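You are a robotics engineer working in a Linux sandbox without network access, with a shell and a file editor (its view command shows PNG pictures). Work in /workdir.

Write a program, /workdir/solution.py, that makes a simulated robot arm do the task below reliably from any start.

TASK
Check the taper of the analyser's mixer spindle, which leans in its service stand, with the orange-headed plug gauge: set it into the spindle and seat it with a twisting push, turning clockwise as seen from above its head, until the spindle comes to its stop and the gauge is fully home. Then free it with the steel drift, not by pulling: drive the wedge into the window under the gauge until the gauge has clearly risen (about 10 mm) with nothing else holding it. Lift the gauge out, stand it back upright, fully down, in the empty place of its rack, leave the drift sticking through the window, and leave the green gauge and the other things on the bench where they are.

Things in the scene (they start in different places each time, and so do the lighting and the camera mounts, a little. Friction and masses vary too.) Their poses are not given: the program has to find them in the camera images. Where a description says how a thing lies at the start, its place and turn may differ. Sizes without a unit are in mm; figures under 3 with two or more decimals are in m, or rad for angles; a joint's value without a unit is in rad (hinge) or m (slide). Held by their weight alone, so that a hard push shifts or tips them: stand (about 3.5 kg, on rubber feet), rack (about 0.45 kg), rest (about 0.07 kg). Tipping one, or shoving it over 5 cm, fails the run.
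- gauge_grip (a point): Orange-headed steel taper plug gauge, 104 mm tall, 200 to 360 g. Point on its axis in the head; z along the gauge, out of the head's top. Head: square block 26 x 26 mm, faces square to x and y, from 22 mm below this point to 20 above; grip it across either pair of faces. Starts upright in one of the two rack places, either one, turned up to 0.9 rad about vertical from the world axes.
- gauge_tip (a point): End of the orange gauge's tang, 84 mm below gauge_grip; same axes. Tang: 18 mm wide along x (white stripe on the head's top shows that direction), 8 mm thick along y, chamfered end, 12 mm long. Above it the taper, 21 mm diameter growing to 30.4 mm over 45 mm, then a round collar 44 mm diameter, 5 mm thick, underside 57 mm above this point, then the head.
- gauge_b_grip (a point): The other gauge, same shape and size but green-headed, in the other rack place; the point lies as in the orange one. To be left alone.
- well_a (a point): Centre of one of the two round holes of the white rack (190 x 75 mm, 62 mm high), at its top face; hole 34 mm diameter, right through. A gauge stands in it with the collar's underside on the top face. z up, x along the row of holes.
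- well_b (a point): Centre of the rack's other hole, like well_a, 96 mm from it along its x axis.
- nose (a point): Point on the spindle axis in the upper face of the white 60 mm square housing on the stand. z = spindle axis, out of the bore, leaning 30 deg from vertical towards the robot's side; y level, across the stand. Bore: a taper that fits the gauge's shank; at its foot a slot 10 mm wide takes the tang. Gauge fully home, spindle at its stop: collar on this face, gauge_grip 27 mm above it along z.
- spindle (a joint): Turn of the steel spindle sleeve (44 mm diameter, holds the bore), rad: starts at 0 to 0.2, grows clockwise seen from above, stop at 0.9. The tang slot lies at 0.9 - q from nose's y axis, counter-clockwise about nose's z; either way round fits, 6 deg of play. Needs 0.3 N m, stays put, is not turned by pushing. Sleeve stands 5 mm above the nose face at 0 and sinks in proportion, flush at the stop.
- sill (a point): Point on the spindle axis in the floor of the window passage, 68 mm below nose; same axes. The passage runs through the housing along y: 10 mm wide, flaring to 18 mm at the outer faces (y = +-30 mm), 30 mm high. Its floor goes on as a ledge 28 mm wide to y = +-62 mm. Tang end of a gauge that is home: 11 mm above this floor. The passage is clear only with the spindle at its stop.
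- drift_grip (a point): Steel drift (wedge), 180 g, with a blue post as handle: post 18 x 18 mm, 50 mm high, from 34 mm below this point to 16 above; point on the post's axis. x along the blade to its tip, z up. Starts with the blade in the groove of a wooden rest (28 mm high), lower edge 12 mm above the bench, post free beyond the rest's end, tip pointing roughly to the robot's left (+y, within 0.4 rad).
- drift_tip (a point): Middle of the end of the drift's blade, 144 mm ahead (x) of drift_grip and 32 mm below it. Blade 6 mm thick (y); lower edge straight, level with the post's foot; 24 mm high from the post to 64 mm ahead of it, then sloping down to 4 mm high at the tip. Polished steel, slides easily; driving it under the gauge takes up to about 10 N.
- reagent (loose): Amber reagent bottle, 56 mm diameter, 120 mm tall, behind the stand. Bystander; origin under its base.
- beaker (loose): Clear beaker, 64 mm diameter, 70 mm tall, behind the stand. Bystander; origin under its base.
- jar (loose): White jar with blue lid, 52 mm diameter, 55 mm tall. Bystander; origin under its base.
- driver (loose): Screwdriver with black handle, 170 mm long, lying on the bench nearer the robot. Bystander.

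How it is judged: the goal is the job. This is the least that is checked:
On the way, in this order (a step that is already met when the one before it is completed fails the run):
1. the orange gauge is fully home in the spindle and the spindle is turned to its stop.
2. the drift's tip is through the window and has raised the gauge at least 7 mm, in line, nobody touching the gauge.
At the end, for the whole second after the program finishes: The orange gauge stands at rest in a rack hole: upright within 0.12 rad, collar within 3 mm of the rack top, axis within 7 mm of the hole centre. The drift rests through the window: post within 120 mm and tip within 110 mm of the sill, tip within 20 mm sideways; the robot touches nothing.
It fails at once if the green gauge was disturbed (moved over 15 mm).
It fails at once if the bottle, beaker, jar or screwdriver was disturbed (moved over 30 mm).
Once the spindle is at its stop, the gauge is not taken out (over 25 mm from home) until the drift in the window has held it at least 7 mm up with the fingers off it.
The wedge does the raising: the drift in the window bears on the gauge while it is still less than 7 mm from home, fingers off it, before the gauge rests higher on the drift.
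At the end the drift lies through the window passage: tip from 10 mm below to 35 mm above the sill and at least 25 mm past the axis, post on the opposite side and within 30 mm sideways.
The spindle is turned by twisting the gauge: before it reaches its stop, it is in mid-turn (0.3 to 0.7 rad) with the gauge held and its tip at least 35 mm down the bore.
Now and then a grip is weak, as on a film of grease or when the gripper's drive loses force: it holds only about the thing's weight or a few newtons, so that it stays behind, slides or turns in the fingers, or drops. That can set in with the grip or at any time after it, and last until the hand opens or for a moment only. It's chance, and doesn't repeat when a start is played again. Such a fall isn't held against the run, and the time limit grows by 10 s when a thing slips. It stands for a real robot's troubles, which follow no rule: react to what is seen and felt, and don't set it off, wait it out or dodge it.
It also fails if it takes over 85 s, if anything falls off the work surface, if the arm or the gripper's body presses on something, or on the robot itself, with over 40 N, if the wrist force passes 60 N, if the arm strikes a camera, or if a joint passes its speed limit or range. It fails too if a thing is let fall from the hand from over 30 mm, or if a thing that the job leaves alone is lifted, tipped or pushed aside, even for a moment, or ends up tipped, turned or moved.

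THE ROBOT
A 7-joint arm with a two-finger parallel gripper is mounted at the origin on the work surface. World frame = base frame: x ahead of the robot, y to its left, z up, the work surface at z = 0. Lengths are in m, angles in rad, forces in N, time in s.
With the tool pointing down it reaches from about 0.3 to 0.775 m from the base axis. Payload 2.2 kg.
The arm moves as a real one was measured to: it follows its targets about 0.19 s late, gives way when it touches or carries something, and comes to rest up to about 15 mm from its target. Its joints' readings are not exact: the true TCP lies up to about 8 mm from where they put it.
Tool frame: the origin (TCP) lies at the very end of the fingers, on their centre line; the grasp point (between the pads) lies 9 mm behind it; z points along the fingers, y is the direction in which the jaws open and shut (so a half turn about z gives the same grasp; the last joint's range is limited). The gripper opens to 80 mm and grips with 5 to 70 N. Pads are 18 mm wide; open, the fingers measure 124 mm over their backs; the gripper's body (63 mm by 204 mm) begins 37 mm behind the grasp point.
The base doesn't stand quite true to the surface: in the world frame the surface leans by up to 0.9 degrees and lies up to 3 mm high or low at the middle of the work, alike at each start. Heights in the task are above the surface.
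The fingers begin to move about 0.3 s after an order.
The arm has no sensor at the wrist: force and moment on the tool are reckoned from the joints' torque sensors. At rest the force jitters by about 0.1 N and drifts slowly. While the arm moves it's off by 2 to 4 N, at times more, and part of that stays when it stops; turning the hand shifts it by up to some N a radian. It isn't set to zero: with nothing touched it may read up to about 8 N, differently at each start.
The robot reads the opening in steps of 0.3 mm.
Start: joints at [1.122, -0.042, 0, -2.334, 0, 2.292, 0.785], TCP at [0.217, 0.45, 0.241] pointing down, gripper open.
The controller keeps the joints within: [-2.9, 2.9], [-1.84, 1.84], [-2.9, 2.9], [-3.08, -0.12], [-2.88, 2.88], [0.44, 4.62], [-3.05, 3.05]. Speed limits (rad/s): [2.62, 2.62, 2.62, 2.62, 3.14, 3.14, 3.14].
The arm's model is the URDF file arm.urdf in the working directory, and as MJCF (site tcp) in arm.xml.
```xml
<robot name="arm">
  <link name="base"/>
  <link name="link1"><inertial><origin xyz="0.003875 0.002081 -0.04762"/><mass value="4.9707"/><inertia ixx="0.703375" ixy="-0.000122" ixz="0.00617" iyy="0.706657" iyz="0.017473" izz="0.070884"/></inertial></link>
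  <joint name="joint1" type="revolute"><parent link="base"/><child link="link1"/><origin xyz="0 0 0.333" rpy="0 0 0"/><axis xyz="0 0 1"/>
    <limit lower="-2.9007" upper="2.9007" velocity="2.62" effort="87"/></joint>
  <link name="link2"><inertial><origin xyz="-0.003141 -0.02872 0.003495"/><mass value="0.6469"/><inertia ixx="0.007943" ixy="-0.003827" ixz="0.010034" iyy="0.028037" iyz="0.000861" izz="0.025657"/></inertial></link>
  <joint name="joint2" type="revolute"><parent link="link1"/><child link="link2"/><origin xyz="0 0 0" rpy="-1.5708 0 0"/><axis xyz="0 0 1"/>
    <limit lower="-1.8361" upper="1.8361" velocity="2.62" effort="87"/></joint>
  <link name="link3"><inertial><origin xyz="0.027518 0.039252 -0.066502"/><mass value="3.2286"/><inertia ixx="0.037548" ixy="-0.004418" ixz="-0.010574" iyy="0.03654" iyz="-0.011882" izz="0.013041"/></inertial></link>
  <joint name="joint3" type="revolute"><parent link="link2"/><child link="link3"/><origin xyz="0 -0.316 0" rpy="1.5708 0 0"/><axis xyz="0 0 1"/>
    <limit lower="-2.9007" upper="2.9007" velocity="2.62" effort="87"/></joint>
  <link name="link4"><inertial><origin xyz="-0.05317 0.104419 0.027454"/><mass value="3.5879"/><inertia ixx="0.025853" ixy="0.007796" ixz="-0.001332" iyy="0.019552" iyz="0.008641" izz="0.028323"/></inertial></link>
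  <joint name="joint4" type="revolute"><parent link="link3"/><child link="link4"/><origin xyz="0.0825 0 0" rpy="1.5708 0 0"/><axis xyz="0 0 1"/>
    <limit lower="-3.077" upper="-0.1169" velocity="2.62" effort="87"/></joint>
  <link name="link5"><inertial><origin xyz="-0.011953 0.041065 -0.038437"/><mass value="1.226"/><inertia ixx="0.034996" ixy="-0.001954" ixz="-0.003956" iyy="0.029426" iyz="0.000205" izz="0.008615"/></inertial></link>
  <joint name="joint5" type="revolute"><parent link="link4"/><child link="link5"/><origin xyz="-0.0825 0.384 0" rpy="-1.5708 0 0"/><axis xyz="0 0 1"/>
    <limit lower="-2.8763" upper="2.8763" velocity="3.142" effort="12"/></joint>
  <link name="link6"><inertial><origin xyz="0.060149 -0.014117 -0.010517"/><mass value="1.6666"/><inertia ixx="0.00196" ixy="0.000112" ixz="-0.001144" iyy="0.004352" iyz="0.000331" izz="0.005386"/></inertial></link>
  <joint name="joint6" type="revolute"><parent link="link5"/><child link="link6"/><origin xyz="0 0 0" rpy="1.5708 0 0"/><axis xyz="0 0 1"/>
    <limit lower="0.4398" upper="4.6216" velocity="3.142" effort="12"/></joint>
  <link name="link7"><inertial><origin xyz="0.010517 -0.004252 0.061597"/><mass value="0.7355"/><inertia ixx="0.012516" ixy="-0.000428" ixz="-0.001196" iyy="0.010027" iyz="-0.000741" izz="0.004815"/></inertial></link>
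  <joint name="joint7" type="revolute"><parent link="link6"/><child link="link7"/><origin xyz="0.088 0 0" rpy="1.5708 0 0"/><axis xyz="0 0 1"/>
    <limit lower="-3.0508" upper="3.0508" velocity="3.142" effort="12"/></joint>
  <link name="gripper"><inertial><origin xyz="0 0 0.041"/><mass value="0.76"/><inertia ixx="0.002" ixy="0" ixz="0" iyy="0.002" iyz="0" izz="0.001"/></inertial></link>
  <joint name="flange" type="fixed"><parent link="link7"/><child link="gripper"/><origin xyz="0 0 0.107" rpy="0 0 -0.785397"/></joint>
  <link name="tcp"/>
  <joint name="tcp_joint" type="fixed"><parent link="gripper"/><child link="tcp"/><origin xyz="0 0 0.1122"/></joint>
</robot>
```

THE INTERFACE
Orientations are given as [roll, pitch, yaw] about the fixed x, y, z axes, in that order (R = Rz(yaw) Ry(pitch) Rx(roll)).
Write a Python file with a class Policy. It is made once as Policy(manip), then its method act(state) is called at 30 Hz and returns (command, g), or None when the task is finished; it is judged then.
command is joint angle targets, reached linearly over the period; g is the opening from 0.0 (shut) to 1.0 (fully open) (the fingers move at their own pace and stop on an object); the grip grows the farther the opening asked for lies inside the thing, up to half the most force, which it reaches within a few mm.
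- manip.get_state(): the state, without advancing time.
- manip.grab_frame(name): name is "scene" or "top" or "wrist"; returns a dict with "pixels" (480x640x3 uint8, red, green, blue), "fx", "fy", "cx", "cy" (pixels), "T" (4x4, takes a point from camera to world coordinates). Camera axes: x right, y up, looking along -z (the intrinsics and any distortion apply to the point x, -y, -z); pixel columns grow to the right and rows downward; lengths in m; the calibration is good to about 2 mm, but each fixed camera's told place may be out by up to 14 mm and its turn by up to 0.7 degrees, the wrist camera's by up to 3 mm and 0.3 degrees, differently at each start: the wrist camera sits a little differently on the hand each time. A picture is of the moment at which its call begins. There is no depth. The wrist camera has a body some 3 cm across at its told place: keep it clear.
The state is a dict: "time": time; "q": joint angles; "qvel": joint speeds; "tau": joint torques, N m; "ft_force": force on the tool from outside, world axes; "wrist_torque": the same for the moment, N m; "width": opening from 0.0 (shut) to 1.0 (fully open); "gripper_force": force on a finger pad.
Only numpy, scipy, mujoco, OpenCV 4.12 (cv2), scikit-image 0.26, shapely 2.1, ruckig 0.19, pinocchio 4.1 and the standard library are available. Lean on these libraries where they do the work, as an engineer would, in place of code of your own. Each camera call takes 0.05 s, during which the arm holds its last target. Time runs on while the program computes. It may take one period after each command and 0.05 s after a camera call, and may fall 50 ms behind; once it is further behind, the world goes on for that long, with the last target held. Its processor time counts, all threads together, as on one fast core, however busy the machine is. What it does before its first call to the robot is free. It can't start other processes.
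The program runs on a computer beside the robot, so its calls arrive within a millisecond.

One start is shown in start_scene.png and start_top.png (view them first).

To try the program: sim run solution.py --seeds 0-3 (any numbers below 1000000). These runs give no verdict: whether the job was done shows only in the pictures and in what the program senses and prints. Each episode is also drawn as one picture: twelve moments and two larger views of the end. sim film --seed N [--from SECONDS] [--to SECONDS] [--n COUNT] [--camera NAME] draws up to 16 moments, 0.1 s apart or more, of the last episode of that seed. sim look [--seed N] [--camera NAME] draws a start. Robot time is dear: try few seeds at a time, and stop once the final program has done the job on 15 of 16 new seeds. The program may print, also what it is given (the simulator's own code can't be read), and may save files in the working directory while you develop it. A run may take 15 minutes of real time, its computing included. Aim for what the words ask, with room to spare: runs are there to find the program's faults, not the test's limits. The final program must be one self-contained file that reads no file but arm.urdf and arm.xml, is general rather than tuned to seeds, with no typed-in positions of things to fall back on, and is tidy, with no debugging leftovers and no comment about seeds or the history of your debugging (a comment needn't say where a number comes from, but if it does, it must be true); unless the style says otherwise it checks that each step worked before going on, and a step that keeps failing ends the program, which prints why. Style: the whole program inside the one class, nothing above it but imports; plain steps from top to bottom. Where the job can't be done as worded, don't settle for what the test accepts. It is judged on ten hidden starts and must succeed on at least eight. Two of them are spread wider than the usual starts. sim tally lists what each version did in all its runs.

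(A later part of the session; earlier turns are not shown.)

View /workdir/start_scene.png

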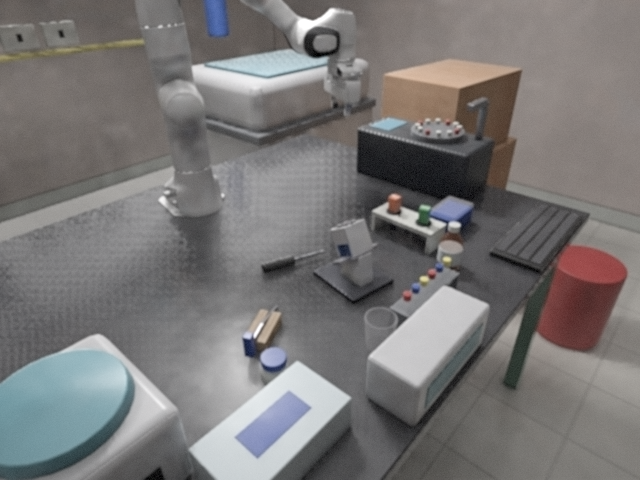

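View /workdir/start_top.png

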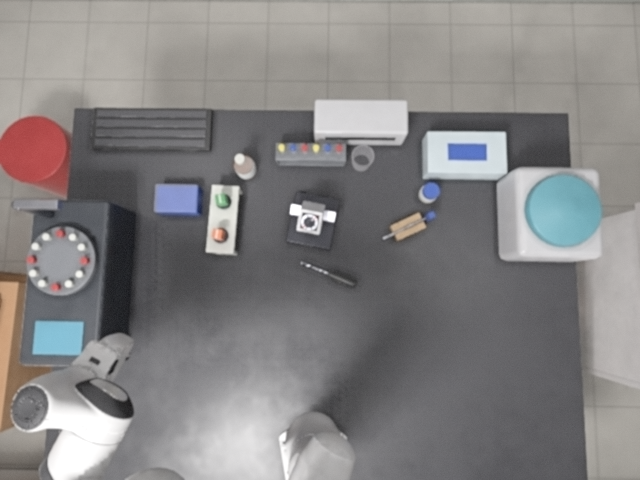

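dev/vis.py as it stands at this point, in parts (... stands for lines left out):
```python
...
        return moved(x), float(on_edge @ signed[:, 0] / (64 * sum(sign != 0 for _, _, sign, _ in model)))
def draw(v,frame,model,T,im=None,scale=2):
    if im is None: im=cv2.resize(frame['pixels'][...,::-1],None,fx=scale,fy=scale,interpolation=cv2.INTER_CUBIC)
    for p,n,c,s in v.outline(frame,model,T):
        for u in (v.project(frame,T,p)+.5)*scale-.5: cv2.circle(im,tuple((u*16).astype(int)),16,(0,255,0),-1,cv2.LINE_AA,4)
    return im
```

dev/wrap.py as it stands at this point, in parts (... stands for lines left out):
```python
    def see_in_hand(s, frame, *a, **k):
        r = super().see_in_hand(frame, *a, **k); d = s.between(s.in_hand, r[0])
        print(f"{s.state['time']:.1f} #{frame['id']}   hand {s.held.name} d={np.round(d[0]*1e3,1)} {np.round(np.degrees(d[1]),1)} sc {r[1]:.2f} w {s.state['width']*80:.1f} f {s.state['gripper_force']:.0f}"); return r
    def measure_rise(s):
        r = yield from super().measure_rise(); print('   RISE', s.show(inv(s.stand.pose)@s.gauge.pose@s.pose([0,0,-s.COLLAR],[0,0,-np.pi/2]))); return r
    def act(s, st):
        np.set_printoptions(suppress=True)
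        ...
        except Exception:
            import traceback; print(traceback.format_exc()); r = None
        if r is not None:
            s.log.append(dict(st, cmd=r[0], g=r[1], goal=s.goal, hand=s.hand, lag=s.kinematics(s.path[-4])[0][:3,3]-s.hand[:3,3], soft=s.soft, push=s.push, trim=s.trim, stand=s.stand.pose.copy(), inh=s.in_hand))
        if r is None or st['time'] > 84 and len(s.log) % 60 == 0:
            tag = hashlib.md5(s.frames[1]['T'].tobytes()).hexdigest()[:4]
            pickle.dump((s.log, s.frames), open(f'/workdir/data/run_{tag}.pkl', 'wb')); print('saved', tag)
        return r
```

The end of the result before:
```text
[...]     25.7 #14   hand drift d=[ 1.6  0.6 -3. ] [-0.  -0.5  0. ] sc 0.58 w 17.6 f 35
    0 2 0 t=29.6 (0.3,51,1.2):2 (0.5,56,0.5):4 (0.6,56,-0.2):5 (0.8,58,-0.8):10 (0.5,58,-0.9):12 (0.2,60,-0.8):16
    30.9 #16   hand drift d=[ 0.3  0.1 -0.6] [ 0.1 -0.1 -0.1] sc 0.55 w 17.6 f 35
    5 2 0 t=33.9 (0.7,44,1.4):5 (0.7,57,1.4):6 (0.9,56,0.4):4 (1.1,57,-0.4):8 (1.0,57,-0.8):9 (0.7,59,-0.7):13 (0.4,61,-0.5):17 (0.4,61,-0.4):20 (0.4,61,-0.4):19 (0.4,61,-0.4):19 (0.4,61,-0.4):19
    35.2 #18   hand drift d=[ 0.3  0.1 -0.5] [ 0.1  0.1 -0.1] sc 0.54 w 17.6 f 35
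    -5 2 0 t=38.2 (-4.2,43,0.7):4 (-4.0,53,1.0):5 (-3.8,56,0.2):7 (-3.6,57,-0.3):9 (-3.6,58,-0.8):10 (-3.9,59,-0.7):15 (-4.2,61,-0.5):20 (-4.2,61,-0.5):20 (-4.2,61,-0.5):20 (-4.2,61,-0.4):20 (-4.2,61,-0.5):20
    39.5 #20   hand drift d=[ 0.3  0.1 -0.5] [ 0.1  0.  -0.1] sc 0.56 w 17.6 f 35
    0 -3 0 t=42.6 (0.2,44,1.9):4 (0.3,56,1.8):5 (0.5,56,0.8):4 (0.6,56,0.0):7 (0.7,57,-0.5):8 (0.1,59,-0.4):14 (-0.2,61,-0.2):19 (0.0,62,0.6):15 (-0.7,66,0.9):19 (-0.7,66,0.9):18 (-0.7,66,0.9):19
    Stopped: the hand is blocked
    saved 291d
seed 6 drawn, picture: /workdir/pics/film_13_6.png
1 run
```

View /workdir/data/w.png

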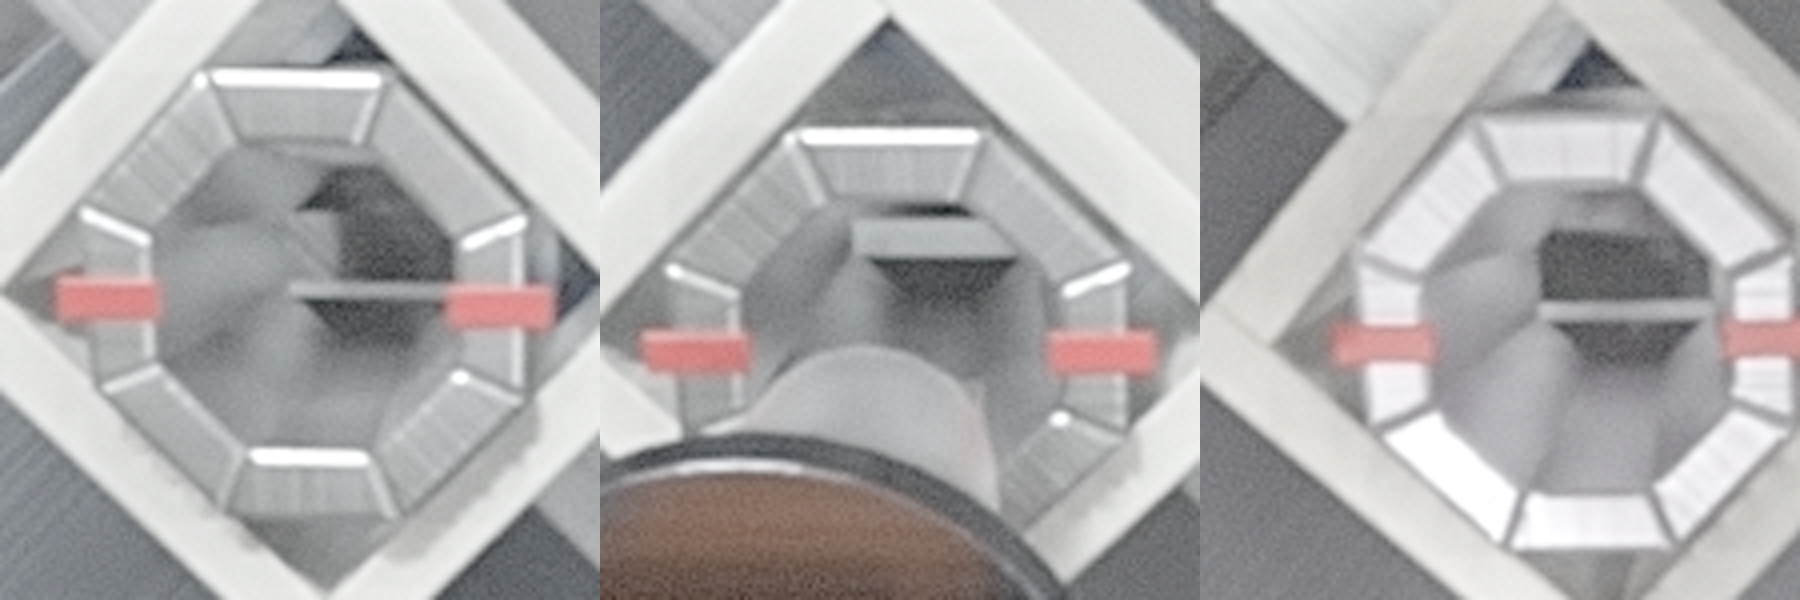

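```bash
cd /workdir; cp solution.py dev/v1.py; python3 - <<'E'
s=open('solution.py').read()
a=s.index("    def attempt(self");b=s.index("    def survey(self")
s=s[:a]+'''    def attempt(self, name, step):
        """Run a step; after a failure put down what is held, draw back and start the step afresh."""
        for tries in range(self.TRIES):
            try:
                if tries:
                    yield from self.back_off()
                yield from step()
                return
            except RuntimeError as why:
                print(f"Trying to {name}: {why}.")
        raise RuntimeError(f"could not {name} in {self.TRIES} tries")

'''+s[b:]
a=s.index("    def seat_gauge(self");b=s.index("    def find_spindle(self")
s=s[:a]+'''    def seat_gauge(self):
        gauge = self.gauge
        yield from self.find_gauge()
        if self.stands_in(gauge.pose, self.stand):
            yield from self.grasp(gauge, self.gauge_grasp_in_spindle(0.5))
        else:
            yield from self.grasp(gauge, self.gauge_grasp_in_rack())
            yield from self.lift(self.rack.pose[:3, 2], 0.02, 0.14)
            yield from self.carry_to_spindle()
        yield from self.drop_tang_into_slot()
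        yield from self.twist_to_stop()
        yield from self.release()
        yield from self.move(self.goal @ self.pose([0, 0, -0.065]))
        rise = yield from self.measure_rise()
        if rise > 0.003:
            raise RuntimeError(f"the gauge stands {1000 * rise:.0f} mm short of home")

    def drive_drift(self):
        drift, stand = self.drift, self.stand
        # The stand is measured with the hand turned as it will be for the drift, so that the arm's errors cancel.
        yield from self.move(self.viewing(stand.pose[:3, 3], self.in_window(0) @ self.drift_grasp(), 0.21))
        self.locate((yield from self.look()), stand, [0.005, 0.005, 0.005, 0.01, 0.01, 0.02], behind=[self.gauge])
        yield from self.find_drift()
        yield from self.grasp(drift, drift.pose @ self.drift_grasp())
        if not self.is_in_window(drift.pose):
            yield from self.lift([0, 0, 1], 0.014, 0.04)
            yield from self.line_up(self.in_window(-0.08, 0.02))
            yield from self.move(self.holding_at(self.in_window(-0.045, 0.005)))
            yield from self.move(self.holding_at(self.in_window(-0.015, 0.001)), speed=0.6)
        yield from self.drive_wedge()
        yield from self.release()
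        yield from self.move(self.shifted(self.goal, 0.1 * stand.pose[:3, 2]))
        yield from self.move(self.in_spindle(0.075, 0) @ self.gauge_grasp(0))
        rise = yield from self.measure_rise()
        if rise < 0.007:
            raise RuntimeError(f"the gauge has risen by only {1000 * rise:.0f} mm")
        print(f"The drift holds the gauge {1000 * rise:.1f} mm up.")

    def return_gauge(self):
        gauge = self.gauge
        yield from self.find_gauge()
        if self.stands_in(gauge.pose, self.stand):
            yield from self.grasp(gauge, self.gauge_grasp_in_spindle(np.pi / 2))
            yield from self.lift(self.stand.pose[:3, 2], 0.018, 0.07)
            yield from self.stand_in_rack()
        elif not self.is_down_in_rack():
            yield from self.grasp(gauge, self.gauge_grasp_in_rack())
            yield from self.lift(self.rack.pose[:3, 2], 0.02, 0.07)
            yield from self.stand_in_rack()
        else:
            return
        yield from self.move(self.goal @ self.pose([0, 0, -0.07]))
        frame = yield from self.look()
        self.locate(frame, gauge, [0.005, 0.005, 0.005, 0.05, 0.05, 0.1])
        self.locate(frame, self.rack, [0.003, 0.003, 0.003, 0.005, 0.005, 0.03], behind=[gauge], model=self.rack.model[:1])
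        if not self.is_down_in_rack():
            raise RuntimeError("the gauge does not stand fully down in the rack")

    # ---------------------------------------------------------------- the job's parts

    def carry_to_spindle(self):
        """Look at the stand past the held gauge, then put the gauge halfway down the bore."""
        if (inv(self.stand.pose) @ self.holding_at(self.in_spindle(0, self.slot)))[0, 0] < 0:
            self.in_hand = self.in_hand @ self.pose(rpy=[0, 0, np.pi])  # the tang fits either way round
        yield from self.move(self.holding_at(self.in_spindle(0.1, self.slot)) @ self.pose([-0.045, 0.01, 0]), arc=0.02)
        frame = yield from self.look()
        self.slipped(frame)
        self.find_spindle(frame)
        yield from self.line_up(self.in_spindle(0.072, self.slot))
        yield from self.move(self.holding_at(self.in_spindle(0.022, self.slot)), speed=0.7)

    def drop_tang_into_slot(self):
        """Lower the gauge as far as it goes, at other turns if the tang lands beside its slot."""
        self.soft = True
        for error in (0, 0.2, -0.2, 0.4, -0.4):
            yield from self.lower(self.stand.pose[:3, 2], self.held_in(self.stand.pose)[2, 3] - self.COLLAR + 0.008)
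            if self.held_in(self.stand.pose)[2, 3] - self.COLLAR < 0.009:
                return
            yield from self.move(self.holding_at(self.in_spindle(0.022, self.held_turn())))
            yield from self.move(self.holding_at(self.in_spindle(0.022, self.slot + error)))
        raise RuntimeError("the tang does not enter its slot")

    def twist_to_stop(self):
        """Push and turn the gauge clockwise until the spindle's stop is felt, then ease the tang into line."""
        nose, axis = self.stand.pose, self.stand.pose[:3, 2]
        start, first = inv(nose) @ self.goal, self.held_turn()
        unloaded = self.state["wrist_torque"] @ axis
        turn, rate = first, 0.0
        yield from self.press(-9 * axis)
        while self.state["wrist_torque"] @ axis - unloaded < (0.7 if turn < 0.05 else 1.1):
            if turn < -0.5:
                raise RuntimeError("no stop was felt")
            rate += np.clip((0.8 if turn > -0.02 else 0.3) - rate, -0.1, 0.08)
            turn -= rate * self.DT
            self.aim(nose @ self.pose([0, 0, self.SLEEVE * (turn - first)], [0, 0, turn - first]) @ start)
            yield
            self.check_width()
        yield from self.wait(0.2)
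        if self.held_turn() > -0.05:
            raise RuntimeError("the spindle jams short of its stop")
        yield from self.move(nose @ self.pose(rpy=[0, 0, -turn]) @ inv(nose) @ self.goal)

    def drive_wedge(self):
        """Slide the drift along the window's floor, adding force while it lags, until it is in or goes no farther."""
        _, across, axis = self.stand.pose[:3, :3].T
        self.soft = True
        start, first = self.goal, self.drift_depth(self.holding(self.goal))
        tip, force, firm = first, 0.0, 0.0
        while self.drift_depth(self.holding(self.hand)) < self.DRIVEN - 0.002 and firm < 0.5:
            tip = min(tip + 0.035 * self.DT, self.DRIVEN)
            self.aim(self.shifted(start, (tip - first) * across))
            force = np.clip(force + 2500 * (self.lag() @ across) * self.DT, 0, self.DRIVE_FORCE)
            firm += self.DT * (force == self.DRIVE_FORCE)
            self.push = force * across - np.interp(tip, [0, 0.04], [0, 3]) * axis
            yield
            self.check_width()
            if norm(self.lag()) > 0.015:
                break
        yield from self.press(np.zeros(3))
        if self.drift_depth(self.holding(self.hand)) < 0.045:
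            raise RuntimeError("the drift is stuck short of the gauge")

    def stand_in_rack(self):
        """Look at the rack past the held gauge, stand the gauge in the empty hole and let go."""
        rack, yaw = self.rack, self.bearing(self.in_hand[:3, 0])

        def in_rack(height):
            return self.pose(rack.pose[:3, 3] + [0, 0, self.COLLAR + height], [0, 0, np.pi / 2 - yaw])

        yield from self.move(self.holding_at(in_rack(0.125)) @ self.pose([-0.035, 0, 0]), arc=0.03)
        frame = yield from self.look()
        self.slipped(frame)
        guesses = [rack.pose @ self.pose([x, y, 0]) for x, y in ((0, 0), (0.01, 0), (-0.01, 0), (0, 0.01), (0, -0.01))]
        self.locate(frame, rack, [0.008, 0.008, 0.005, 0.01, 0.01, 0.1], guesses)
        yield from self.line_up(in_rack(0.068))
        yield from self.move(self.holding_at(in_rack(0.014)), speed=0.7)
        yield from self.lower(rack.pose[:3, 2], 0.026)
        yield from self.release()

    # ---------------------------------------------------------------- after a failure

    def back_off(self):
        self.stay()
        self.trim = self.USUAL_TRIM
        if self.held:
            self.slipped((yield from self.look()), strict=False)
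        if self.held is self.gauge:
            yield from self.put_gauge_down()
        elif self.held is self.drift:
            yield from self.put_drift_down()
        self.opening = 0.75
        yield from self.wait(0.6)
        yield from self.move(self.goal @ self.pose([0, 0, -0.05]))
        yield from self.move(self.shifted(self.goal, [0, 0, max(0, 0.22 - self.goal[2, 3])]))
        self.gauge.fresh = False

    def put_gauge_down(self):
        """Into the hole that its tip is in, or else into the rack."""
        for holder in (self.stand, self.rack):
            if self.stands_in(self.holding(self.hand), holder):
                yield from self.lower(holder.pose[:3, 2], self.held_in(holder.pose)[2, 3] - self.COLLAR + 0.008)
                yield from self.release()
                return
        yield from self.move(self.shifted(self.goal, [0, 0, 0.04]))
        yield from self.stand_in_rack()

    def put_drift_down(self):
        """Leave it in the window if it is well in, lower it where it was picked up, or else stand it beside its rest."""
        drift, now = self.drift, self.holding(self.hand)
        if self.is_in_window(now) and self.drift_depth(now) > 0.02:
            yield from self.release()
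            return
        if norm((now - drift.pose)[:2, 3]) > 0.02:
            yield from self.move(self.shifted(self.goal, self.stand.pose[:3, :3] @ [0, -0.09, 0.01]), speed=0.7)
            aside = -0.085 * np.sign(self.rest[0, 3] - 0.5)
            drift.pose = self.pose(self.rest[:3, 3] + [aside, -0.11, self.POST_FOOT], [0, 0, np.pi / 2])
            yield from self.move(self.shifted(drift.pose, [0, 0, 0.09]) @ self.drift_grasp())
            self.slipped((yield from self.look()), strict=False)
            # A blade that hangs from a weak grip is levelled by the bench.
            if self.held and abs(self.holding(self.hand)[2, 0]) < 0.4:
                yield from self.move(self.holding_at(self.shifted(drift.pose, [0, 0, 0.03])))
        if self.held:
            yield from self.lower([0, 0, 1], self.holding(self.hand)[2, 3] - drift.pose[2, 3] + 0.01, firmness=0.012)
            yield from self.release()
            drift.pose = self.pose([*drift.pose[:2, 3], max(drift.pose[2, 3], self.POST_FOOT)], [0, 0, self.bearing(drift.pose[:, 0])])

    # ---------------------------------------------------------------- finding things

    def find_gauge(self):
        """Locate the gauge in the rack or the spindle, unless it has just been seen."""
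        gauge = self.gauge
        if gauge.fresh:
            return
        if gauge.lost:
            yield from self.search_gauge()
        if self.stands_in(gauge.pose, self.stand):
            yield from self.move(self.in_spindle(0.085, 0) @ self.gauge_grasp(0))
            yield from self.measure_rise(np.arange(0, np.pi, np.pi / 6))
            return
        rough = self.rack.pose[:3, 3] + [0, 0, self.COLLAR]
        yield from self.move(self.viewing(rough, self.pose(rpy=[np.pi, 0, np.pi / 2]), 0.21))
        frame = yield from self.look()
        gauge.lost = True
        head = self.nearest(self.spots(frame, "orange", rough[2] + 0.01, 0.015, 0.06), rough, "the orange gauge")
        guesses = [self.pose([*head[:2], rough[2]], [0, 0, yaw]) for yaw in np.arange(0, np.pi, np.pi / 6)]
        self.locate(frame, gauge, [0.01, 0.01, 0.008, 0.01, 0.01, 0.4], guesses)
        gauge.lost = False
        if self.surveyed_only:  # the top camera's error is much the same all over the bench
            for pose in (self.rack.pose, self.stand.pose, self.drift.pose, self.rest):
                pose[:3, 3] += gauge.pose[:3, 3] - rough
            self.surveyed_only = False

    def search_gauge(self):
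        """Find out from high above where a gauge that left the fingers has ended up."""
        gauge = self.gauge
        middle = (self.rack.pose[:3, 3] + self.stand.pose[:3, 3]) / 2
        yield from self.move(self.viewing(middle, self.pose(rpy=[np.pi, 0, 0]), 0.4))
        frame = yield from self.look()
        for holder in (self.rack, self.stand):
            gauge.pose = holder.pose @ self.pose([0, 0, self.COLLAR + 0.005])
            if any(norm(spot - gauge.pose[:3, 3]) < 0.025 for spot in self.spots(frame, "orange", gauge.pose[2, 3], 0.015, 0.05)):
                gauge.lost = False
                return
        raise RuntimeError("the gauge is neither in the rack nor in the spindle")

'''+s[b:]
a=s.index("    def find_spindle(self");b=s.index("    def find_rest(self")
s=s[:a]+'''    def find_spindle(self, frame):
        """Locate the stand, and the tang slot from the two red marks on the sleeve."""
        stand = self.stand

        def marks():
            sleeve = stand.pose @ self.pose([0, 0, 0.005])
            pixels = [blob.mean(axis=0) for blob in self.blobs(frame, "red") if len(blob) > 20]
            spots = [self.on_plane(frame, pixel, sleeve) for pixel in pixels]
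            spots = [spot for spot in spots if norm(spot - sleeve[:3, 3]) < 0.07]
            ends = self.best_pair(list(product(spots, spots)), 0.039, "the marks on the sleeve")
            return np.mean(ends, axis=0) - sleeve[:3, 3], (ends[1] - ends[0]) @ sleeve[:3, :3]

        rough = self.shifted(stand.pose, marks()[0])
        guesses = [self.turned(rough, [0, 0, yaw]) for yaw in (-0.15, 0, 0.15)]
        self.locate(frame, stand, [0.01, 0.01, 0.01, 0.01, 0.01, 0.2], guesses)
        self.slot = (self.bearing(marks()[1]) - np.pi / 2 + 0.7) % np.pi - 0.7

    def measure_rise(self, turns=(0,)):
        """How far the gauge in the spindle stands above home."""
        gauge, stand = self.gauge, self.stand
        frame = yield from self.look()
        self.locate(frame, stand, [0.005, 0.005, 0.005, 0.005, 0.005, 0.01], behind=[gauge])
        guesses = [self.in_spindle(height, turn) for height, turn in product((0, 0.01), turns)]
        self.locate(frame, gauge, [0.001, 0.0005, 0.01, 0.01, 0.025, 0.2], guesses, axes=stand.pose)
        gauge.fresh = True
        return (inv(stand.pose) @ gauge.pose)[2, 3] - self.COLLAR

    def find_drift(self):
        """Locate the drift on its rest, on the bench or in the window."""
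        drift, stand = self.drift, self.stand
        if self.is_in_window(drift.pose):
            yield from self.move(self.in_window(0.03, 0.08) @ self.drift_grasp())
            guesses = [self.in_window(tip) for tip in np.arange(-0.01, 0.07, 0.008)]
            self.locate((yield from self.look()), drift, [0.01, 0.002, 0.003, 0.03, 0.03, 0.01], guesses,
                        axes=guesses[0], behind=[stand, self.gauge])
            return
        level = self.pose([*drift.pose[:2, 3], self.rest[2, 3] + self.POST_FOOT + 0.006], [0, 0, self.bearing(drift.pose[:, 0])])
        yield from self.move(self.viewing((level @ [0.05, 0, 0, 1])[:3], level @ self.drift_grasp(), 0.23), arc=0.03)
        frame = yield from self.look()
        guesses = [self.turned(self.shifted(level, [*(post - level[:3, 3])[:2], 0]), [0, 0, yaw])
                   for post in self.spots(frame, "blue", level[2, 3] + 0.01, 0.012, 0.04) for yaw in (-0.12, -0.04, 0.04, 0.12)]
        if norm((self.rest @ self.ON_REST - level)[:2, 3]) < 0.03:
            self.rest = self.shifted(self.find_rest(frame), [0, 0, self.rest[2, 3]])
            guesses += [self.rest @ self.ON_REST @ self.pose([ahead, 0, 0]) for ahead in (-0.008, 0, 0.008)]
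        self.locate(frame, drift, [0.01, 0.01, 0.007, 0.01, 0.01, 0.1], guesses)

'''+s[b:]
a=s.index("    def grasp(self");b=s.index("    def gauge_grasp(self")
s=s[:a]+'''    def grasp(self, thing, hand):
        """Look once more from just above, close on the thing and measure how it sits in the hand."""
        grip = inv(thing.pose) @ hand @ self.pose([0, -self.jaw_offset, 0])
        self.opening = (thing.width + 0.03) / 0.08
        yield from self.move(thing.pose @ grip @ self.pose([0, 0, -0.05]))
        self.locate((yield from self.look()), thing, [0.003, 0.003, 0.0015, 0.005, 0.005, 0.03],
                    behind=[self.stand] if self.is_in_window(thing.pose) else [])
        yield from self.move(thing.pose @ grip)
        self.opening, self.gauge.fresh = 0.0, False
        yield from self.wait(0.4)
        self.soft = True
        yield from self.wait(0.45)
        self.stay()
        self.held, self.in_hand = thing, inv(self.hand) @ thing.pose
        self.check_width()
        face = self.in_hand[:3, np.argmax(np.abs(self.in_hand[1, :2]))]  # the pads turn this face square to the jaws
        self.in_hand = self.turned(self.in_hand, np.cross(face * np.sign(face[1]), [0, 1, 0]))
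        frame = yield from self.look()
        self.in_hand = self.see_in_hand(frame, self.in_hand, [0.0015, 0.003, 0.0007, 0.004, 0.006, 0.004])[0]
        self.jaw_offset = self.in_hand[1, 3]
        self.first_seen = inv(self.in_hand) @ self.see_in_hand(frame, self.in_hand, self.SLIP_SPREAD)[0]

    def see_in_hand(self, frame, guess, spread):
        """Fit the held thing, part of which the finger on the camera's side hides."""
        hand = frame["T"] @ inv(self.mount)
        finger = hand @ self.pose([0, self.jaw_offset + self.held.width / 2, 0])
        pose, score = self.fit(frame, self.held.model, hand @ guess, spread, hand, [(self.finger, finger)])
        return inv(hand) @ pose, score

    def slipped(self, frame, strict=True):
        """Whether the held thing has moved in the fingers; if so, its new pose in the hand is measured."""
        try:
            self.check_width()
        except RuntimeError:
            if strict:
                raise
            return True
        hand, corners = frame["T"] @ inv(self.mount), np.vstack([part[0][::4] for part in self.held.model[:2]])
        seen, score = self.see_in_hand(frame, self.in_hand, self.SLIP_SPREAD)
        before, now = (self.project(frame, hand @ T, corners) for T in (self.in_hand @ self.first_seen, seen))
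        if score > 0.45 and np.median(norm(now - before, axis=1)) < 6:
            return False
        pads = self.pose([0, 0, -self.PAD])
        guesses = [pads @ self.pose([0, 0, slide], [0, swing, 0]) @ inv(pads) @ self.in_hand
                   for slide, swing in product((0, 0.008, 0.016), np.arange(-0.9, 0.5, 0.15))]
        seen, score = max((self.see_in_hand(frame, guess, [0.003, 0.0005, 0.005, 0.004, 0.08, 0.004]) for guess in guesses),
                          key=lambda fit: fit[1])
        if score > 0.45:
            self.in_hand, self.first_seen = seen, np.eye(4)
        elif strict:
            raise RuntimeError(f"cannot make out how the {self.held.name} sits in the fingers")
        return True

    def check_width(self):
        gap = 0.08 * self.state["width"] - self.held.width
        if gap < -0.004:
            thing, self.held = self.held, None
            thing.pose, thing.lost = self.hand @ self.in_hand, True
            raise RuntimeError(f"the {thing.name} is not between the fingers")
        if gap > 0.004:
            raise RuntimeError(f"the {self.held.name} is askew in the fingers")

    def lift(self, direction, first, total):
        """Lift a little, make sure that the thing came along, then lift the rest of the way."""
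        start = self.goal
        yield from self.move(self.shifted(start, first * np.array(direction)))
        if self.slipped((yield from self.look())):
            raise RuntimeError(f"the {self.held.name} slipped in the fingers")
        yield from self.move(self.shifted(start, total * np.array(direction)))

    def line_up(self, pose):
        """Bring the held thing to a pose, allowing for a slip on the way."""
        for _ in range(2):
            yield from self.move(self.holding_at(pose))
            if not self.slipped((yield from self.look())):
                return
            print(f"The {self.held.name} slipped in the fingers.")
            if self.held is self.drift:
                break
        raise RuntimeError(f"the grip on the {self.held.name} does not hold")

    def lower(self, up, distance, firmness=0.005):
        """Let the held thing down gently until the hand lags by firmness, at most by distance."""
        self.soft = True
        start, slack = self.goal, self.lag() @ up
        for depth in np.arange(0, distance, 0.028 * self.DT):
            self.aim(self.shifted(start, -depth * np.array(up)))
            yield
            if slack - self.lag() @ up > firmness:
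                break
        yield from self.wait(0.1)

    def press(self, force):
        start = self.push
        for share in np.linspace(0, 1, 9):
            self.push = start + share * (force - start)
            yield

    def release(self):
        thing, self.held = self.held, None
        thing.pose = self.holding(self.hand)
        self.opening = (thing.width + 0.03) / 0.08
        self.stay()
        self.soft = True
        yield from self.wait(0.7)
        self.stay()

    # ---------------------------------------------------------------- poses

    def gauge_grasp_in_rack(self):
        """The grasp that keeps the long side of the gripper's body clear of the stand, and asks for little turning."""
        def cost(hand):
            x, y = np.abs(inv(hand) @ self.stand.pose)[:2, 3]
            clearance = np.hypot(max(x - 0.032, 0), max(y - 0.102, 0)) - 0.042
            across_tang = abs(hand[:3, 0] @ self.gauge.pose[:3, 1])
            return 60 * max(0.025 - clearance, 0) - 0.8 * across_tang - hand[:2, 0] @ [0.3, 0.7]

        return min((self.gauge.pose @ self.gauge_grasp(k * np.pi / 2) for k in range(4)), key=cost)

    def gauge_grasp_in_spindle(self, yaw):
        """The grasp whose turn about the spindle axis is nearest to yaw."""
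        wanted = self.stand.pose[:3, :3] @ [np.cos(yaw), np.sin(yaw), 0]
        return max((self.gauge.pose @ self.gauge_grasp(k * np.pi / 2) for k in range(4)), key=lambda hand: hand[:3, 0] @ wanted)

'''+s[b:]
a=s.index("    def holding_at(self");b=s.index("    def viewing(self")
s=s[:a]+'''    def holding_at(self, pose):
        """The hand that holds the held thing at a pose."""
        return pose @ inv(self.in_hand)

    def holding(self, hand):
        """The held thing's pose for a pose of the hand."""
        return hand @ self.in_hand

    def held_in(self, frame_pose):
        return inv(frame_pose) @ self.holding(self.hand)

    def held_turn(self):
        """The held gauge's tang from the nose's y axis, counter-clockwise."""
        return (self.bearing(self.held_in(self.stand.pose)[:, 0]) - np.pi / 2 + 1) % np.pi - 1

    def stands_in(self, gauge, holder):
        """Whether the tip of a gauge at this pose is in the spindle's bore or the rack's hole."""
        x, y, z, _ = inv(holder.pose) @ gauge @ [0, 0, -self.GAUGE_TIP, 1]
        return np.hypot(x, y) < 0.02 and z < -0.005

    def is_down_in_rack(self):
        gauge = inv(self.rack.pose) @ self.gauge.pose
        return norm(gauge[:2, 3]) < 0.007 and gauge[2, 3] - self.COLLAR < 0.005 and gauge[2, 2] > np.cos(0.08)

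    def drift_depth(self, drift):
        """How far the tip of a drift at this pose is past the spindle axis."""
        return (inv(self.stand.pose) @ drift @ [self.BLADE, 0, 0, 1])[1]

    def is_in_window(self, drift):
        x, y, z, _ = inv(self.stand.pose) @ drift @ [0, 0, -self.POST_FOOT, 1]
        return abs(x) < 0.02 and abs(z + self.SILL) < 0.03 and -0.02 < y + self.BLADE < 0.09

'''+s[b:]
a=s.index("    def locate(self");b=s.index("    def fit(self")
s=s[:a]+'''    def locate(self, frame, thing, spread, guesses=None, axes=np.eye(4), behind=(), model=None):
        """Update a thing's pose with the best fit from the guesses, or from its last pose."""
        screens = [(part[0], other.pose) for other in behind for part in other.model if part[3]]
        fits = [self.fit(frame, model or thing.model, guess, spread, axes, screens) for guess in guesses or [thing.pose]]
        pose, score = max(fits, key=lambda fit: fit[1])
        if score < 0.45:
            raise RuntimeError(f"cannot make out the {thing.name}")
        thing.pose = pose

'''+s[b:]
s=s.replace("def fit(self, frame, model, guess, spread, axes):","def fit(self, frame, model, guess, spread, axes, screens):")
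s=s.replace("spread is how far the guess may be out along and about the given axes.\n","spread is how far the guess may be out along and about the given axes;\n        screens are the corners and poses of solids in front of the model.\n")
s=s.replace("        x, prior = np.zeros(6)","""        hidden = np.zeros(frame["pixels"].shape[:2], np.uint8)
        for corners, pose in screens:
            hull = cv2.convexHull(self.project(frame, pose, corners).astype(np.int32))
            cv2.polylines(cv2.fillConvexPoly(hidden, hull, 1), [hull], True, 1, 9)
        x, prior = np.zeros(6)""")
s=s.replace("np.full(len(points), abs(sign))","np.full(len(points), 1 if sign else 0.5)").replace("self.outline(frame, model, T)]","self.outline(frame, model, T, hidden.copy())]")
s=s.replace("signed","trust")
s=s.replace('''    def outline(self, frame, model, T):''','''    def outline(self, frame, model, T, hidden):''').replace('''normals."""
        hidden = np.zeros(frame["pixels"].shape[:2], np.uint8)
''','''normals."""
''')
s=s.replace('''        self.drift.pose = self.find_rest(frame) @ self.pose([-0.066, 0, 0.012 + self.POST_FOOT])
''','''        self.rest = self.find_rest(frame)
        self.drift.pose = self.rest @ self.ON_REST
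''')
s=s.replace('''    DRIVEN = 0.064       # tip of the drift past the spindle axis that raises the gauge by about 10 mm
''','''    DRIVEN = 0.064       # tip of the drift past the spindle axis that raises the gauge by about 10 mm
    DRIVE_FORCE = 14.0   # well short of what tips the stand
    ON_REST = np.array([[1, 0, 0, -0.066], [0, 1, 0, 0], [0, 0, 1, 0.046], [0, 0, 0, 1]])  # the drift in its rest's frame
    SLIP_SPREAD = (0.002, 0.0005, 0.002, 0.004, 0.02, 0.004)
''')
s=s.replace("    JOINT_SPEED =","    USUAL_TRIM = np.array([0, -1.1, 0, 0.8, 0.1, 0.2, 0])\n    JOINT_SPEED =").replace("self.trim = np.array([0, -1.1, 0, 0.8, 0.1, 0.2, 0])","self.trim = self.USUAL_TRIM")
s=s.replace("weight=2.7, model","weight=2.7, lost=False, fresh=False, model").replace("weight=1.8, model","weight=1.8, lost=False, model")
s=s.replace("        self.held = None          #","""        self.finger = box(-9, 9, 0, 15, -40, 0)

        self.surveyed_only = True
        self.slot = 0.8           # the tang slot from the nose's y axis, counter-clockwise
        self.held = None          #""")
s=s.replace('''                raise RuntimeError("the hand is blocked")
''','''                raise RuntimeError("the hand is blocked")
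            if self.held:
                self.check_width()
''')
open('solution.py','w').write(s)
v=open('dev/vis.py').read().replace("v.outline(frame,model,T):","v.outline(frame,model,T,np.zeros((480,640),np.uint8)):");open('dev/vis.py','w').write(v)
w=open('dev/wrap.py').read()
a=w.index("    def see_in_hand");b=w.index("    def measure_rise")
w=w[:a]+'''    def slipped(s, frame, *a, **k):
        old = s.in_hand; n = len(s.frames[frame['id']]['fits']); h = s.held
        try: return super().slipped(frame, *a, **k)
        finally:
            F = s.frames[frame['id']]['fits'][n:]
            if F:
                d = s.between(old, s.in_hand); c = np.vstack([p[0][::4] for p in h.model[:2]]); H = frame['T']@inv(s.mount)
                px = np.median(norm(s.project(frame, F[0][4], c)-s.project(frame, H@old@s.first_seen, c), axis=1))
                print(f"{s.state['time']:.1f} #{frame['id']}   hand {h.name} px {px:.1f} sc {F[0][5]:.2f} f {s.state['gripper_force']:.0f}" + (f" SLIP {np.round(d[0]*1e3,1)} {np.round(np.degrees(d[1]),1)} {max(f[5] for f in F[1:]):.2f}" if len(F)>1 else ''))
'''+w[b:]
w=w.replace("def measure_rise(s):","def measure_rise(s,*a):").replace("super().measure_rise()","super().measure_rise(*a)").replace("is model]","[0] is model[0]]").replace(".model [0]",".model[0]").replace("inh=s.in_hand)","inh=s.in_hand, held=s.held and s.held.name)")
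w=w.replace("print('saved', tag)","print('saved', tag, 'weak', [(round(x['time'],1), round(x['gripper_force'])) for x in s.log[::3] if x['held'] and x['gripper_force']<33.5][:12])")
open('dev/wrap.py','w').write(w)
E
dev/go.sh 4-7
```

```text
seed 4: ran (45.93 s, 0.06 s of it while the program computed)
  peaks (forces smoothed over 0.04 s; joint_speed as a share of its limit): {'wrist_N': 21.18, 'joint_speed': 0.62}
  printed:
    2.6 #2 gauge [452.2 246.6  83.1] [ -0.1  -0.1 -15.6] sc 0.94
    3.6 #3 gauge [451.1 247.5  85.5] [ -0.2  -0.2 -15.7] sc 0.84
    5.9 #5   hand gauge px 1.1 sc 0.81 f 35
    8.4 #6   hand gauge px 1.5 sc 0.96 f 35
    8.4 #6 stand [617.4  38.2 141.4] [ -1.7 -30.2  -8.4] sc 0.89
    9.2 #7   hand gauge px 1.4 sc 0.96 f 35
    15.8 #8 stand [618.3  38.6 141.1] [ -1.8 -30.3  -8.2] sc 0.76
    15.8 #8 gauge [604.9  41.4 163.6] [-30.5   1.2  80.7] sc 0.88
       RISE [-0.4  0.2 -0.7] [ 0.3 -0.2 -0.3]
    18.6 #9 stand [616.5  37.  139.7] [ -2.  -30.2  -8.2] sc 0.79
    22.5 #10 drift [ 558.8 -348.8   47. ] [  0.    0.2 119. ] sc 0.95
    23.4 #11 drift [ 557.7 -347.8   46.5] [  0.1   0.3 118.8] sc 0.9
    25.6 #13   hand drift px 0.7 sc 0.77 f 35
    28.2 #14   hand drift px 4.0 sc 0.73 f 35
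    35.3 #15 stand [617.7  43.7 141.2] [ -2.1 -30.3  -9.2] sc 0.91
    35.3 #15 gauge [597.3  48.1 170.9] [-32.5   2.9  82.7] sc 0.89
       RISE [-1.9  0.1  9.2] [ 0.5 -2.4  3.1]
    The drift holds the gauge 9.2 mm up.
    35.9 #16 gauge [597.7  47.9 170.3] [-32.7   2.8  83.1] sc 0.86
    38.2 #18   hand gauge px 0.2 sc 0.90 f 35
    40.2 #19   hand gauge px 0.4 sc 0.94 f 35
    40.2 #19 rack [451.6 246.2  60.9] [ -0.3  -0.5 -14.2] sc 1.0
    41.1 #20   hand gauge px 0.4 sc 0.98 f 35
    44.6 #21 gauge [454.1 247.   86.3] [-0.6  0.7 90.5] sc 0.89
    44.6 #21 rack [452.6 247.9  61. ] [ -0.5  -0.4 -14.3] sc 0.92
    Done: gauge seated, freed with the drift and back in its rack.
    saved 0118 weak []
seed 5: ran (46.85 s, 0.05 s of it while the program computed)
  peaks (forces smoothed over 0.04 s; joint_speed as a share of its limit): {'wrist_N': 23.23, 'joint_speed': 0.62}
  printed:
    2.9 #2 gauge [504.1 364.   83.1] [ -0.   -0.2 -35.7] sc 0.93
    4.1 #3 gauge [503.8 364.5  85.1] [  0.   -0.4 -36.4] sc 0.87
    6.3 #5   hand gauge px 0.9 sc 0.90 f 35
    9.0 #6   hand gauge px 0.3 sc 0.98 f 35
    9.0 #6 stand [610.6  58.7 143.1] [ -1.5 -30.2  -4. ] sc 0.98
    9.8 #7   hand gauge px 0.4 sc 0.96 f 35
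    16.9 #8 stand [610.9  57.4 142.7] [ -1.7 -30.3  -3.9] sc 0.96
    16.9 #8 gauge [597.5  58.7 164.2] [-31.3   1.8  85. ] sc 0.84
       RISE [-0.3 -0.5 -1.7] [-0.5 -1.  -0. ]
    19.6 #9 stand [608.2  58.  141.1] [ -1.7 -30.1  -3.8] sc 0.93
    22.9 #10 drift [ 607.3 -309.7   48.1] [-0.2  0.2 85.6] sc 0.96
    23.9 #11 drift [ 606.8 -308.1   48.8] [-0.3  0.3 85.4] sc 0.94
    26.1 #13   hand drift px 1.0 sc 0.90 f 35
    28.6 #14   hand drift px 2.6 sc 0.82 f 35
    36.0 #15 stand [609.9  61.6 143. ] [ -1.7 -30.2  -4.2] sc 0.87
    36.0 #15 gauge [589.3  64.4 173.3] [-33.    2.7  88.2] sc 0.86
       RISE [-1.3  0.5  9.6] [ 0.5 -2.9  3.5]
    The drift holds the gauge 9.6 mm up.
    36.7 #16 gauge [589.5  64.2 172.3] [-33.    2.7  88.6] sc 0.83
    39.0 #18   hand gauge px 0.1 sc 0.94 f 35
    41.2 #19   hand gauge px 0.8 sc 0.99 f 35
    41.2 #19 rack [504.2 364.   60.8] [  0.1   0.1 159.4] sc 0.95
    42.1 #20   hand gauge px 0.9 sc 0.98 f 35
    45.5 #21 gauge [505.6 364.1  85.5] [-1.   0.4 90. ] sc 0.93
    45.5 #21 rack [504.2 365.3  60.9] [  0.1   0.2 159.4] sc 0.95
    Done: gauge seated, freed with the drift and back in its rack.
    saved e6f7 weak []
seed 6: ran (43.7 s, 0.1 s of it while the program computed)
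  peaks (forces smoothed over 0.04 s; joint_speed as a share of its limit): {'wrist_N': 22.56, 'joint_speed': 0.62}
  printed:
    2.8 #2 gauge [537.3 327.4  87.3] [  0.4   0.1 174.8] sc 0.93
    3.8 #3 gauge [536.7 328.   89.1] [  0.4   0.2 175. ] sc 0.87
    6.0 #5   hand gauge px 0.3 sc 0.90 f 35
    8.6 #6   hand gauge px 3.4 sc 0.97 f 35
    8.6 #6 stand [608.7  63.8 145.1] [ -1.6 -30.1  -4.9] sc 0.94
    9.4 #7   hand gauge px 3.4 sc 0.97 f 35
    15.8 #8 stand [608.7  64.1 144.7] [ -1.6 -30.2  -4.8] sc 0.85
    15.8 #8 gauge [595.   66.2 167.3] [-30.2   0.5  83.9] sc 0.89
       RISE [-0.5  0.4 -0.5] [ 0.6  0.  -0.9]
    18.6 #9 stand [607.9  61.2 143.5] [ -1.8 -30.1  -4.7] sc 0.82
    20.3 #10 drift [ 416.1 -220.9   50.1] [ 0.   0.1 86.4] sc 0.93
    21.2 #11 drift [ 415.7 -219.6   50. ] [-0.1  0.3 86.4] sc 0.86
    23.5 #13   hand drift px 0.6 sc 0.86 f 35
    25.3 #14   hand drift px 2.1 sc 0.78 f 35
    32.9 #15 stand [609.4  63.9 145.2] [ -1.9 -30.1  -4.9] sc 0.91
    32.9 #15 gauge [588.9  66.7 175.3] [-32.5   3.2  87.1] sc 0.93
       RISE [-1.6 -0.   9.4] [ 0.2 -2.5  3.3]
    The drift holds the gauge 9.4 mm up.
    33.6 #16 gauge [589.2  66.3 174.2] [-32.6   3.   87.7] sc 0.91
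    35.9 #18   hand gauge px 0.1 sc 0.96 f 35
    38.0 #19   hand gauge px 0.5 sc 0.94 f 35
    38.0 #19 rack [537.1 326.9  64.4] [   0.     0.1 -170.7] sc 0.95
    38.9 #20   hand gauge px 0.6 sc 0.93 f 35
    42.3 #21 gauge [538.5 326.8  88.8] [-0.9  0.8 90.5] sc 0.92
    42.3 #21 rack [537.  328.6  65.9] [   0.1    0.1 -170.7] sc 0.98
    Done: gauge seated, freed with the drift and back in its rack.
    saved 291d weak []
seed 7: ran (45.12 s, 0.05 s of it while the program computed)
  peaks (forces smoothed over 0.04 s; joint_speed as a share of its limit): {'wrist_N': 24.71, 'joint_speed': 0.62}
  printed:
    3.0 #2 gauge [361.5 299.5  87. ] [   0.5    0.  -177.7] sc 0.96
    3.9 #3 gauge [360.8 299.8  88.2] [   0.4    0.1 -177.6] sc 0.87
    6.2 #5   hand gauge px 1.9 sc 0.82 f 35
    8.8 #6   hand gauge px 2.7 sc 0.90 f 35
    8.8 #6 stand [596.6  65.3 142.8] [ -1.5 -30.3  -5.2] sc 0.86
    9.6 #7   hand gauge px 2.2 sc 0.93 f 35
    16.3 #8 stand [597.6  66.2 142.7] [ -1.7 -30.4  -5. ] sc 0.85
    16.3 #8 gauge [584.1  67.9 166.7] [-30.9   1.9  84. ] sc 0.89
       RISE [ 0.7 -0.5  0.5] [-0.4 -0.5  0.1]
    19.0 #9 stand [596.1  61.9 140.5] [ -2.  -30.4  -5. ] sc 0.91
    21.3 #10 drift [ 413.1 -348.3   54.4] [-0.2  0.3 63.4] sc 0.92
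    22.3 #11 drift [ 412.4 -347.3   52.5] [-0.4  0.5 63.3] sc 0.9
    24.5 #13   hand drift px 0.1 sc 0.88 f 35
    26.5 #14   hand drift px 1.3 sc 0.75 f 35
    34.3 #15 stand [596.3  64.7 144.4] [ -1.6 -30.5  -4.9] sc 0.87
    34.3 #15 gauge [576.4  67.4 173.7] [-33.1   3.1  87.6] sc 0.86
       RISE [-1.2  0.2  8.5] [ 0.2 -2.7  3.7]
    The drift holds the gauge 8.5 mm up.
    35.0 #16 gauge [576.6  66.6 172.4] [-33.1   3.   88.3] sc 0.9
    37.2 #18   hand gauge px 1.1 sc 0.89 f 35
    39.5 #19   hand gauge px 0.4 sc 0.98 f 35
    39.5 #19 rack [361.5 298.7  63.4] [-0.2 -0.1 15.3] sc 0.94
    40.4 #20   hand gauge px 0.4 sc 0.97 f 35
    43.8 #21 gauge [363.9 299.5  87.5] [-0.6  0.4 90.8] sc 0.91
    43.8 #21 rack [362.3 300.5  63.2] [-0.4 -0.1 15.5] sc 1.0
    Done: gauge seated, freed with the drift and back in its rack.
    saved 4090 weak []
seed 4 drawn, picture: /workdir/pics/film_17_4.png
seed 5 drawn, picture: /workdir/pics/film_17_5.png
seed 6 drawn, picture: /workdir/pics/film_17_6.png
seed 7 drawn, picture: /workdir/pics/film_17_7.png
4 run
```

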